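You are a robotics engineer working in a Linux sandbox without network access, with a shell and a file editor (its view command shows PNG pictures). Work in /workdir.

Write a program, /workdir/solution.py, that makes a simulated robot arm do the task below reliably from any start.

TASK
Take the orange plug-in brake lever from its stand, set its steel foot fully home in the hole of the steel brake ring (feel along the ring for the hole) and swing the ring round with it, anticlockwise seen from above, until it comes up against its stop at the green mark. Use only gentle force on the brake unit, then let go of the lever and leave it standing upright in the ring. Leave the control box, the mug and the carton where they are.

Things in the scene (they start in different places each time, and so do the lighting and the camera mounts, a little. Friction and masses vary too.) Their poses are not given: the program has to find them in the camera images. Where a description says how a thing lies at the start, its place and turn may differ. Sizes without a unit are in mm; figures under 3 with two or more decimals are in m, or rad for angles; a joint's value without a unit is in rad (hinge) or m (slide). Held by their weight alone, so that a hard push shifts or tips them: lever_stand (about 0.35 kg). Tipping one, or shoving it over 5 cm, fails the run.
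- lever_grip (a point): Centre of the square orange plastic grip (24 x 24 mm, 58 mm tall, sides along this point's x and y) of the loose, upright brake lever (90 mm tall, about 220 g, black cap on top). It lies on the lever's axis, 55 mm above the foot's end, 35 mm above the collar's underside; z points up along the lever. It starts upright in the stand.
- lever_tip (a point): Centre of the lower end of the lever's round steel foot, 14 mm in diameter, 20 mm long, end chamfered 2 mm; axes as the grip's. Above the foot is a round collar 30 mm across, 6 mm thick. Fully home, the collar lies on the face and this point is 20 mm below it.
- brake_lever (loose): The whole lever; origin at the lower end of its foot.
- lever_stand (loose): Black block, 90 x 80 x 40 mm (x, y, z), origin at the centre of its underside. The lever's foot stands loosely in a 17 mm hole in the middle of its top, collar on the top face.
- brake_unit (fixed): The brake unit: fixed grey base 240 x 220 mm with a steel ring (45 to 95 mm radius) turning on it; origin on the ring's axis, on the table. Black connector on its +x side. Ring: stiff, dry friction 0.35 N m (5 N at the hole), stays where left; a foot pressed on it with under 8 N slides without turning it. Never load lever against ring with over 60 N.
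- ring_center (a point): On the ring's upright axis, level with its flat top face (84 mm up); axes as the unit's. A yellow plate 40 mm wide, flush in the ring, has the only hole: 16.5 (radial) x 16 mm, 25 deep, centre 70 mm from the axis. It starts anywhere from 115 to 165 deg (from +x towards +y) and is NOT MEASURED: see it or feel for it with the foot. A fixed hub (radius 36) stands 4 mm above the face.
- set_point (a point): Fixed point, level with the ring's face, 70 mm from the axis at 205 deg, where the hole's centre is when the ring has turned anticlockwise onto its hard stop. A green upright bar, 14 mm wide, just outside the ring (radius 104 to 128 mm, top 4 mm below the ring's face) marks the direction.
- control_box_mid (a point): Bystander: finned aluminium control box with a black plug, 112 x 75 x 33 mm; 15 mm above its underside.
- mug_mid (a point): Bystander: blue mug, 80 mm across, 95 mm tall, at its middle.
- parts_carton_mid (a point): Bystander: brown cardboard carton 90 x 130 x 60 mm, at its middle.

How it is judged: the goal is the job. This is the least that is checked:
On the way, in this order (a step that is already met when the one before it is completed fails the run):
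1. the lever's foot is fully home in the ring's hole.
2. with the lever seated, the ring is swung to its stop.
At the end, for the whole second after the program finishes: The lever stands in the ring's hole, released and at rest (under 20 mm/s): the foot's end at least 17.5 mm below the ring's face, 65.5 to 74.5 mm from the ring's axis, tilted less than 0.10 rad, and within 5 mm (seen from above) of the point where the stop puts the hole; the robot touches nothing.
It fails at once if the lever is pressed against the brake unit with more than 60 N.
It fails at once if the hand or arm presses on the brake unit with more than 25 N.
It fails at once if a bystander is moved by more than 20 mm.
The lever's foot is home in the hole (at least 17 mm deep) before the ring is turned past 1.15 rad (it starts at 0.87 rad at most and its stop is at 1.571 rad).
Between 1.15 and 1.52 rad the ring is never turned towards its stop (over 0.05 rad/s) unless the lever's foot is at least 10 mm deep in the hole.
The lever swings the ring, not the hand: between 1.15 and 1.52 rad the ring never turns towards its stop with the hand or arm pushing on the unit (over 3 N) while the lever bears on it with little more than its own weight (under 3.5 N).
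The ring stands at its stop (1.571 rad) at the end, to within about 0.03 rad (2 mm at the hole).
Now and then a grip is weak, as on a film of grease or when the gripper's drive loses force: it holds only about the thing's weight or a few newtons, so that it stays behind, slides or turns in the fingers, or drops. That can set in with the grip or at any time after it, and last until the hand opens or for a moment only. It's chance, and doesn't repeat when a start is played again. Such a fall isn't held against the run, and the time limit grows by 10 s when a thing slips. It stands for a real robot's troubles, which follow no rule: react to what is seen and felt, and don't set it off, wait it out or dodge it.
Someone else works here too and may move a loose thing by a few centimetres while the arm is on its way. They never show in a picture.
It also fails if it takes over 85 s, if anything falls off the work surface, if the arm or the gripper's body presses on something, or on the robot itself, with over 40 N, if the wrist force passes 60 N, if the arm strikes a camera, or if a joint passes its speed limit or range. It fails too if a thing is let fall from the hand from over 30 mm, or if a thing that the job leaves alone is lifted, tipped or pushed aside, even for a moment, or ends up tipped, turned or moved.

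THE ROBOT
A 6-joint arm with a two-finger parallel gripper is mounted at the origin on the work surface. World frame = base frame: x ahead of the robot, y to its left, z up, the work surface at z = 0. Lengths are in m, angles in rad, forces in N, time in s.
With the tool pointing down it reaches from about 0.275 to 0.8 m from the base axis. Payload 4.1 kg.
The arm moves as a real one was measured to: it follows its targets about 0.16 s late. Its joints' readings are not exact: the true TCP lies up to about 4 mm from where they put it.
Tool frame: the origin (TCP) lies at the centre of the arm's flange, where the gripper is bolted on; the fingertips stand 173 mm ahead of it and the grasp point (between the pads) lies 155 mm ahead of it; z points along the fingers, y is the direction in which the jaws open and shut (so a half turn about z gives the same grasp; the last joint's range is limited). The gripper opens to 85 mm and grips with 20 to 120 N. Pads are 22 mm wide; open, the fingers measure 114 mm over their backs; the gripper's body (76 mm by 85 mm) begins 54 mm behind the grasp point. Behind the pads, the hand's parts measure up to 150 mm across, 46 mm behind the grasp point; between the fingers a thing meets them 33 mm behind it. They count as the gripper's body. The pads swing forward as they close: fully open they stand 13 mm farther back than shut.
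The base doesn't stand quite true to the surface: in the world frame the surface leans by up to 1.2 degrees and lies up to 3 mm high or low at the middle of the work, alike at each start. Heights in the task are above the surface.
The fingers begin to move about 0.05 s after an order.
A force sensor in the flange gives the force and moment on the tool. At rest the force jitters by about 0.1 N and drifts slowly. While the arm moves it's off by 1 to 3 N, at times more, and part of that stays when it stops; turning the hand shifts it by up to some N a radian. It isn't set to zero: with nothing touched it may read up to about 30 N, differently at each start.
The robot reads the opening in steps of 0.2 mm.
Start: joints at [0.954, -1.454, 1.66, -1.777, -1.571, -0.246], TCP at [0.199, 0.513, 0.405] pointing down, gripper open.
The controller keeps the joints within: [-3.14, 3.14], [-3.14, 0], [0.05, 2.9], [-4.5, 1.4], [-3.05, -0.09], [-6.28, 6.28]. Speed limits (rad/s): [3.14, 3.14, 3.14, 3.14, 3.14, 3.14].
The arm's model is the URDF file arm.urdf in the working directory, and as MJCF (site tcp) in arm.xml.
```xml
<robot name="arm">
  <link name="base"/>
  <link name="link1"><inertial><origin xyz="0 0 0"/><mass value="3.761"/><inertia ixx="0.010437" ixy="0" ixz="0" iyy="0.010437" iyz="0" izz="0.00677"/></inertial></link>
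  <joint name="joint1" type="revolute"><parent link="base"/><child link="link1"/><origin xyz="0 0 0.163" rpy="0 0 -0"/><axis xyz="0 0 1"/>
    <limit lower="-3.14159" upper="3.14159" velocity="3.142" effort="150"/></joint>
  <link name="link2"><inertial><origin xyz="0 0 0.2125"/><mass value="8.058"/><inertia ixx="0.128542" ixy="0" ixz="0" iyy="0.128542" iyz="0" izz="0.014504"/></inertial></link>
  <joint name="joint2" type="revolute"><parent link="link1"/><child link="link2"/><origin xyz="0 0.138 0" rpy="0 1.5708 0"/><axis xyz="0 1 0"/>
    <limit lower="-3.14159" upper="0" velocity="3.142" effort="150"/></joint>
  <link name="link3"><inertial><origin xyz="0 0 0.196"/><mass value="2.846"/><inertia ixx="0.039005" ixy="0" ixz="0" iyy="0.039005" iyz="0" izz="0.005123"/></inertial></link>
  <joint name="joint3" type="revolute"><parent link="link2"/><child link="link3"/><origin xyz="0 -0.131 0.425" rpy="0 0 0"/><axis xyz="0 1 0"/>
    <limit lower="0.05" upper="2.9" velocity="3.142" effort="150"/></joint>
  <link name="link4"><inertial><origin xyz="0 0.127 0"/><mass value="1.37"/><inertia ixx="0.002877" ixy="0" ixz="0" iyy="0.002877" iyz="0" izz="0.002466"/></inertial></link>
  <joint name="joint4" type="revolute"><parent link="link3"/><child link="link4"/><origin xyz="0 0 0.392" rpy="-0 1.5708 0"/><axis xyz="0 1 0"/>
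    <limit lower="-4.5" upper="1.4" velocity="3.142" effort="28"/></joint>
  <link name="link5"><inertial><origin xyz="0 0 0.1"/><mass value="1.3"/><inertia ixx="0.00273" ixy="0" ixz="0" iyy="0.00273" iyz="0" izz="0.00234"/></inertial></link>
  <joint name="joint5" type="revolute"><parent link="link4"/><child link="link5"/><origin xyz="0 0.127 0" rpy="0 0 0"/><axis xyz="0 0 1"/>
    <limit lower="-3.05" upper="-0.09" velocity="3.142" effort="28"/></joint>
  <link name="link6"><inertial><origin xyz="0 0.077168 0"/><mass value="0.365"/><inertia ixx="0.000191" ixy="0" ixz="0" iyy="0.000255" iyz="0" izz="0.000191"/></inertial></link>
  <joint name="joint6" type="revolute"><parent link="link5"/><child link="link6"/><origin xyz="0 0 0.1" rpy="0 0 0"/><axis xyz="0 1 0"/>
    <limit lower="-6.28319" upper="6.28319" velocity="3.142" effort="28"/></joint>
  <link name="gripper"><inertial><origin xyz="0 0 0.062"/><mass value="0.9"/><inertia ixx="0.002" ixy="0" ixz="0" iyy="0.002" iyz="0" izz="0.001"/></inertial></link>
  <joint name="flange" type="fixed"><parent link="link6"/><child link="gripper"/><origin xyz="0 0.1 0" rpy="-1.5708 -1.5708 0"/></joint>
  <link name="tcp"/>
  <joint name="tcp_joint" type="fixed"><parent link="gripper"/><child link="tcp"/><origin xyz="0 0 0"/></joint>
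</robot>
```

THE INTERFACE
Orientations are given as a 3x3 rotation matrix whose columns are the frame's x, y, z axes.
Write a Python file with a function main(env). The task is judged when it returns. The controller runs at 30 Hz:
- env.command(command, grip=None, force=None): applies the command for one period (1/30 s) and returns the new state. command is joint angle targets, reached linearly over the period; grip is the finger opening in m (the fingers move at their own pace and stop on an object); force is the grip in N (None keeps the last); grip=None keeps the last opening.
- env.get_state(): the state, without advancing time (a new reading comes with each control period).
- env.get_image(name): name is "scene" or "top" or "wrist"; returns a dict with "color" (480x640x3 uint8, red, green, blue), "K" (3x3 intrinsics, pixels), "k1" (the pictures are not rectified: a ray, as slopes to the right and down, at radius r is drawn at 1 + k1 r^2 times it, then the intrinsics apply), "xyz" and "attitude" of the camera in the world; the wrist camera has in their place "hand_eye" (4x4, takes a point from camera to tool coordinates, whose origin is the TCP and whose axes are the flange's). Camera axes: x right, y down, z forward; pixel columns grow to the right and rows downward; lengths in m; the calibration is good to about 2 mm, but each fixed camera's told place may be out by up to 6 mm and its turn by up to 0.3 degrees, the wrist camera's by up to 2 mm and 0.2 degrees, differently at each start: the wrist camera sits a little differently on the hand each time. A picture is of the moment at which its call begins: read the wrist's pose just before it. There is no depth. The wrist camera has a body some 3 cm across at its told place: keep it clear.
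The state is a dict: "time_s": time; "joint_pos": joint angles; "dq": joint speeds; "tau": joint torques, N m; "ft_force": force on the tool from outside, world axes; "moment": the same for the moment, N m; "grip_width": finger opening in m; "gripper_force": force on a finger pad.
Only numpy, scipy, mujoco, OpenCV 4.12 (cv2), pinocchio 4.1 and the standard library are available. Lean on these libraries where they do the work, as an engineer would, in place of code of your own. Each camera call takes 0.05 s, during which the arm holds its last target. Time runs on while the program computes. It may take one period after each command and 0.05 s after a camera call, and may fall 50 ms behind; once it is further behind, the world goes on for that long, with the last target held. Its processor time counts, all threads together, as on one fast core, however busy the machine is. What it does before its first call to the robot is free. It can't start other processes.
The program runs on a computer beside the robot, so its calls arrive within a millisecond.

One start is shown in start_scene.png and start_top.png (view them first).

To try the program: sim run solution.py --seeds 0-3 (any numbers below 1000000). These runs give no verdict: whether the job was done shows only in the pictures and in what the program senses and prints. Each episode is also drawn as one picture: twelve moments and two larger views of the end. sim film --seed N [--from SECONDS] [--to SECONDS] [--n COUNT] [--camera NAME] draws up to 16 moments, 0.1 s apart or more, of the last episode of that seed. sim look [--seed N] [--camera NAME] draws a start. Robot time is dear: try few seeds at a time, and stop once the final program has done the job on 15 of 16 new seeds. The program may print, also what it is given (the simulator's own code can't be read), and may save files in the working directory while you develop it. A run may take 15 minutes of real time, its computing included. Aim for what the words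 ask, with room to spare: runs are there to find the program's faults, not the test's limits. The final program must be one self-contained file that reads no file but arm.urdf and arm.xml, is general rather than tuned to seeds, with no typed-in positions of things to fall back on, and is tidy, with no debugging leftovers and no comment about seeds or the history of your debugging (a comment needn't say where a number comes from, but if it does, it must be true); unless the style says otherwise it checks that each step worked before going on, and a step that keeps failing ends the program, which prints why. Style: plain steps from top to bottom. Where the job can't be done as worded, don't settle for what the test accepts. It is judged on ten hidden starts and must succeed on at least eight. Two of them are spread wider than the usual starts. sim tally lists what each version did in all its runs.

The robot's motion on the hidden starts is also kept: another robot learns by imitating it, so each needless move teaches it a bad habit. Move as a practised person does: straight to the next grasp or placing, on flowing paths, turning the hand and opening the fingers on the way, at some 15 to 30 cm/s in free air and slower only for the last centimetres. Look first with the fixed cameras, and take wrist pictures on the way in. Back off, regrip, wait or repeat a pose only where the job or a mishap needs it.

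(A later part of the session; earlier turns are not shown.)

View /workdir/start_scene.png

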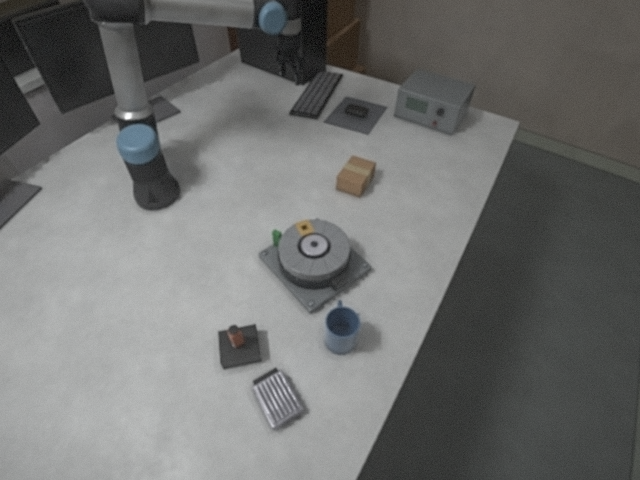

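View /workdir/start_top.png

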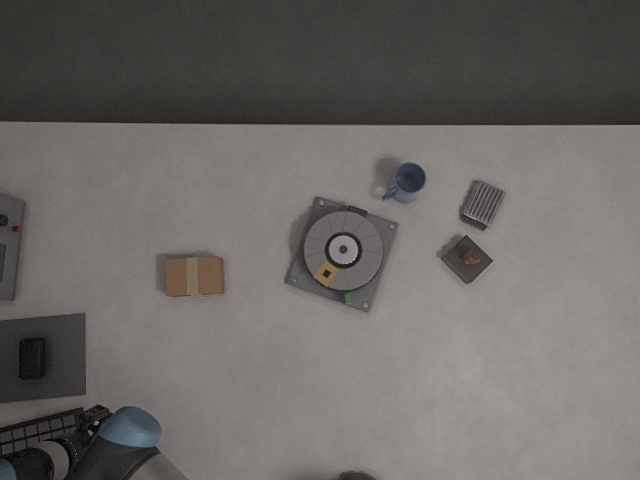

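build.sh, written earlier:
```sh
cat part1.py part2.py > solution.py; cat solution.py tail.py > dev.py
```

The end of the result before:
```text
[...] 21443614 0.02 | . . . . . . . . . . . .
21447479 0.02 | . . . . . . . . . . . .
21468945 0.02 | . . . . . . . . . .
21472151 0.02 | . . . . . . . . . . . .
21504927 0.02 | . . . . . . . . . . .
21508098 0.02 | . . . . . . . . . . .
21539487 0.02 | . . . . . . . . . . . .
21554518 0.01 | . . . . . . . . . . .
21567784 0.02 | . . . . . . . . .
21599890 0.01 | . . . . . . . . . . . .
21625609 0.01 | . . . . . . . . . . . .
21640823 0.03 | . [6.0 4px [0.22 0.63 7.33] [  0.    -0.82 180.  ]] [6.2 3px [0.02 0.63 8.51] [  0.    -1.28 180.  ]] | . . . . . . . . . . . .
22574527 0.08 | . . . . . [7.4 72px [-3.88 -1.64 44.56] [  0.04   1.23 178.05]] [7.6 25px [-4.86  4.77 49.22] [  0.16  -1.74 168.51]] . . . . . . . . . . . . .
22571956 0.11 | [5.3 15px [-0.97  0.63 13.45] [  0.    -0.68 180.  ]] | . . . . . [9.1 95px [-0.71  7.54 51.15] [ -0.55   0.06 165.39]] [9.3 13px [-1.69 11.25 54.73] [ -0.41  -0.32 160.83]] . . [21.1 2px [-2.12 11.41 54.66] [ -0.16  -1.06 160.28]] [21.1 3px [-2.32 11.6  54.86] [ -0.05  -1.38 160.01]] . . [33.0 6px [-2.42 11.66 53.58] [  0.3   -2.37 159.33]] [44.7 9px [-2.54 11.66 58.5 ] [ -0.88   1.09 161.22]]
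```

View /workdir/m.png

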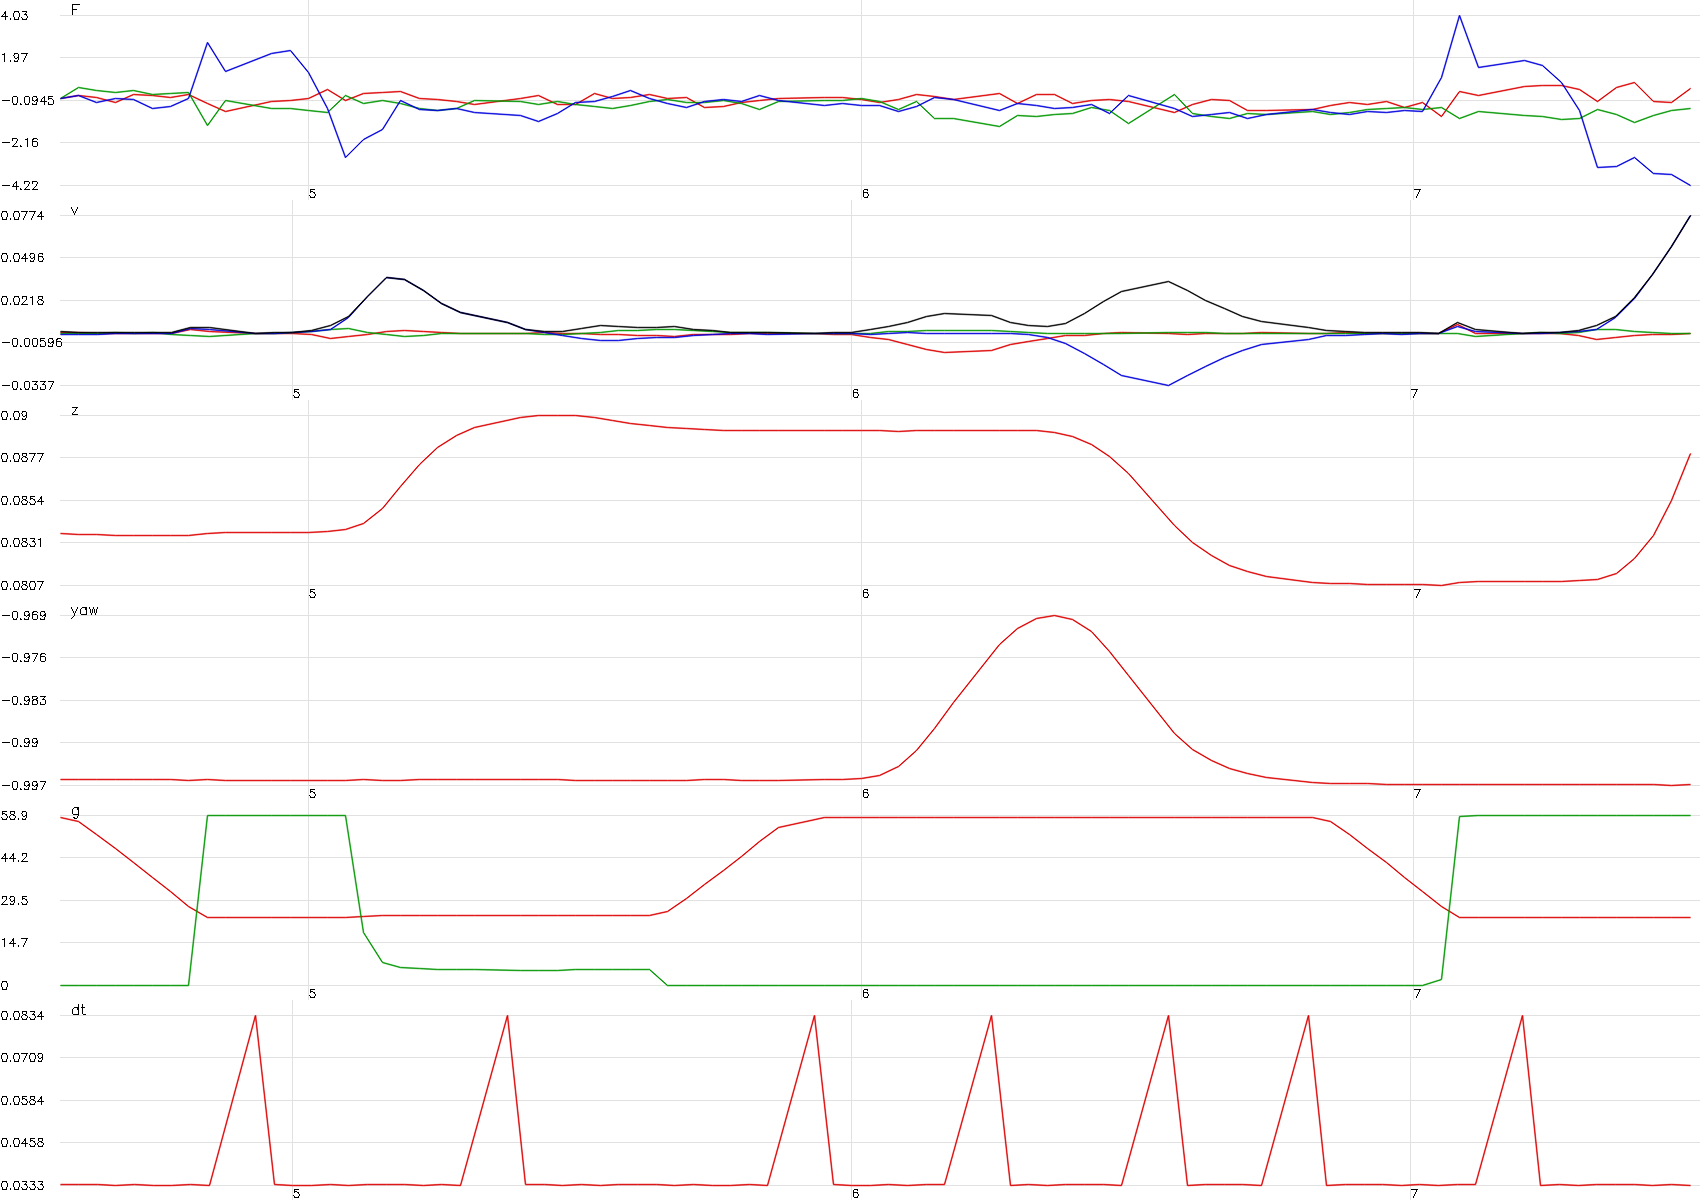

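```bash
cd /workdir; sh build.sh; (cat dev.py; echo DELAY=0.6; cat inj_drop.py) > dev_drop.py; sim run dev_drop.py --seeds 24 | grep -v drawn;  (cat dev.py; echo DELAY=1.1; cat inj_drop.py) > dev_drop.py; sim run dev_drop.py --seeds 25-27 | grep -v drawn
cat dev.py > dev_off.py; cat >> dev_off.py <<'E'
_sh=see_hole
def see_hole(v,g,h):
    r=_sh(v,g,h); return None if r is None else r@frame((.002,-.005,0))
_ss=see_standing_lever; _n=[0]
def see_standing_lever(v,g):
    r=_ss(v,g)
    if r is not None and v.hand[2,3]>.135 and not _n[0]: r[:2,3]+=(.02,-.02)
    elif r is not None: _n[0]=1
    return r
_sv=survey
def survey(v):
    r=_sv(v); r[0][:2,3]+=(.02,-.02); return r
E
sim run dev_off.py --seeds 28-29 | grep -v drawn
```

```text
seed 24: ran (32.27 s, 0.05 s of it while the program computed)
  peaks (forces smoothed over 0.04 s; joint_speed as a share of its limit): {'wrist_N': 17.93, 'joint_speed': 0.44}
  printed:
    6.9 s: the lever is no longer in the hand
    25.1 s: the grip gave way during the swing
    done: the lever stands 19 mm deep, -0.02 rad from the mark
    d/r_22900513.pkl reach@0.0 close@4.7 lift_@5.1 carry@5.7 let_g@6.9 find_@7.5 take_@9.8 reach@9.8 close@16.1 carry@17.3 seat@18.9 lower@18.9 lower@19.2 let_g@21.2 reach@21.6 close@24.5 swing@24.9 let_g@25.1 find_@25.4 reach@25.5 close@26.2 swing@26.6 let_g@29.4 withd@29.8 miss: [('held', 6.6), ('held', 6.8), ('stan', 7.5), ('stan', 7.5), ('fall', 10.0), ('fall', 10.3)] holes 2
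1 run
seed 25: ran (19.6 s)
  peaks (forces smoothed over 0.04 s; joint_speed as a share of its limit): {'wrist_N': 18.56, 'joint_speed': 0.4}
  printed:
    7.4 s: the lever has shifted in the fingers
    7.6 s: the lever has shifted in the fingers
    11.2 s: the lever is home, but the grip on it is weak
    done: the lever stands 20 mm deep, +0.05 rad from the mark
    d/r_22987110.pkl reach@0.0 close@5.1 lift_@5.5 carry@6.1 seat@7.8 lower@7.8 lower@7.8 let_g@11.2 find_@11.6 reach@11.7 close@13.4 swing@13.8 let_g@16.8 withd@17.1 miss: [('stan', 13.0), ('stan', 13.3), ('stan', 13.4)] holes 5
seed 26: ran (37.03 s, 0.05 s of it while the program computed)
  peaks (forces smoothed over 0.04 s; joint_speed as a share of its limit): {'wrist_N': 16.83, 'joint_speed': 0.57}
  printed:
    6.5 s: the lever has shifted in the fingers
    6.7 s: the lever is no longer in the hand
    20.2 s: the lever has shifted in the fingers
    20.9 s: the lever has shifted in the fingers
    22.8 s: the foot stops 2 mm deep: feeling for the way in
    done: the lever stands 19 mm deep, +0.04 rad from the mark
    d/r_23144788.pkl reach@0.0 close@4.2 lift_@4.5 carry@5.1 let_g@6.7 find_@7.3 take_@9.7 reach@9.7 close@17.1 carry@18.4 seat@21.6 lower@21.6 lower@21.8 feel_@22.8 lower@25.6 let_g@26.8 reach@27.2 close@31.4 swing@31.8 let_g@34.2 withd@34.5 miss: [('stan', 7.3), ('stan', 7.3), ('fall', 10.8), ('fall', 14.5), ('fall', 14.8), ('fall', 15.1), ('fall', 15.9), ('fall', 16.5), ('fall', 16.8), ('fall', 17.1), ('held', 20.5), ('stan', 27.9), ('stan', 28.2)] holes 3
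seed 27: ran (29.02 s)
  peaks (forces smoothed over 0.04 s; joint_speed as a share of its limit): {'wrist_N': 16.43, 'joint_speed': 0.56}
  printed:
    6.8 s: the lever has shifted in the fingers
    6.9 s: the lever has shifted in the fingers
    7.0 s: the foot stops 8 mm deep: feeling for the way in
    7.6 s: the foot does not go home with this grip
    done: the lever stands 21 mm deep, +0.03 rad from the mark
    d/r_23042793.pkl reach@0.0 close@4.5 lift_@4.8 carry@5.5 seat@6.8 lower@6.8 lower@6.9 feel_@7.0 let_g@7.6 find_@7.9 take_@9.8 reach@9.8 close@15.2 carry@16.1 seat@17.8 lower@17.8 lower@18.1 let_g@20.2 reach@20.6 close@23.8 swing@24.2 let_g@26.2 withd@26.6 miss: [('stan', 8.0), ('stan', 8.0), ('fall', 14.9), ('stan', 21.3), ('stan', 23.6)] holes 7
3 run
seed 28: stopped at 4.30 s: the force at the wrist passed 60 N (4.3 s)
  peaks (forces smoothed over 0.04 s; joint_speed as a share of its limit): {'wrist_N': 64.35, 'joint_speed': 0.35}
  printed:
    d/r_23178506.pkl reach@0.0 miss: [] holes 0
seed 29: ran (19.05 s)
  peaks (forces smoothed over 0.04 s; joint_speed as a share of its limit): {'wrist_N': 17.31, 'joint_speed': 0.37}
  printed:
    9.7 s: the foot stops -1 mm deep: feeling for the way in
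    done: the lever stands 18 mm deep, +0.12 rad from the mark
    d/r_23258209.pkl reach@0.0 close@6.0 lift_@6.4 carry@7.0 seat@8.7 lower@8.7 lower@8.9 feel_@9.7 lower@12.5 swing@13.6 let_g@16.3 withd@16.6 miss: [] holes 3
2 run
```

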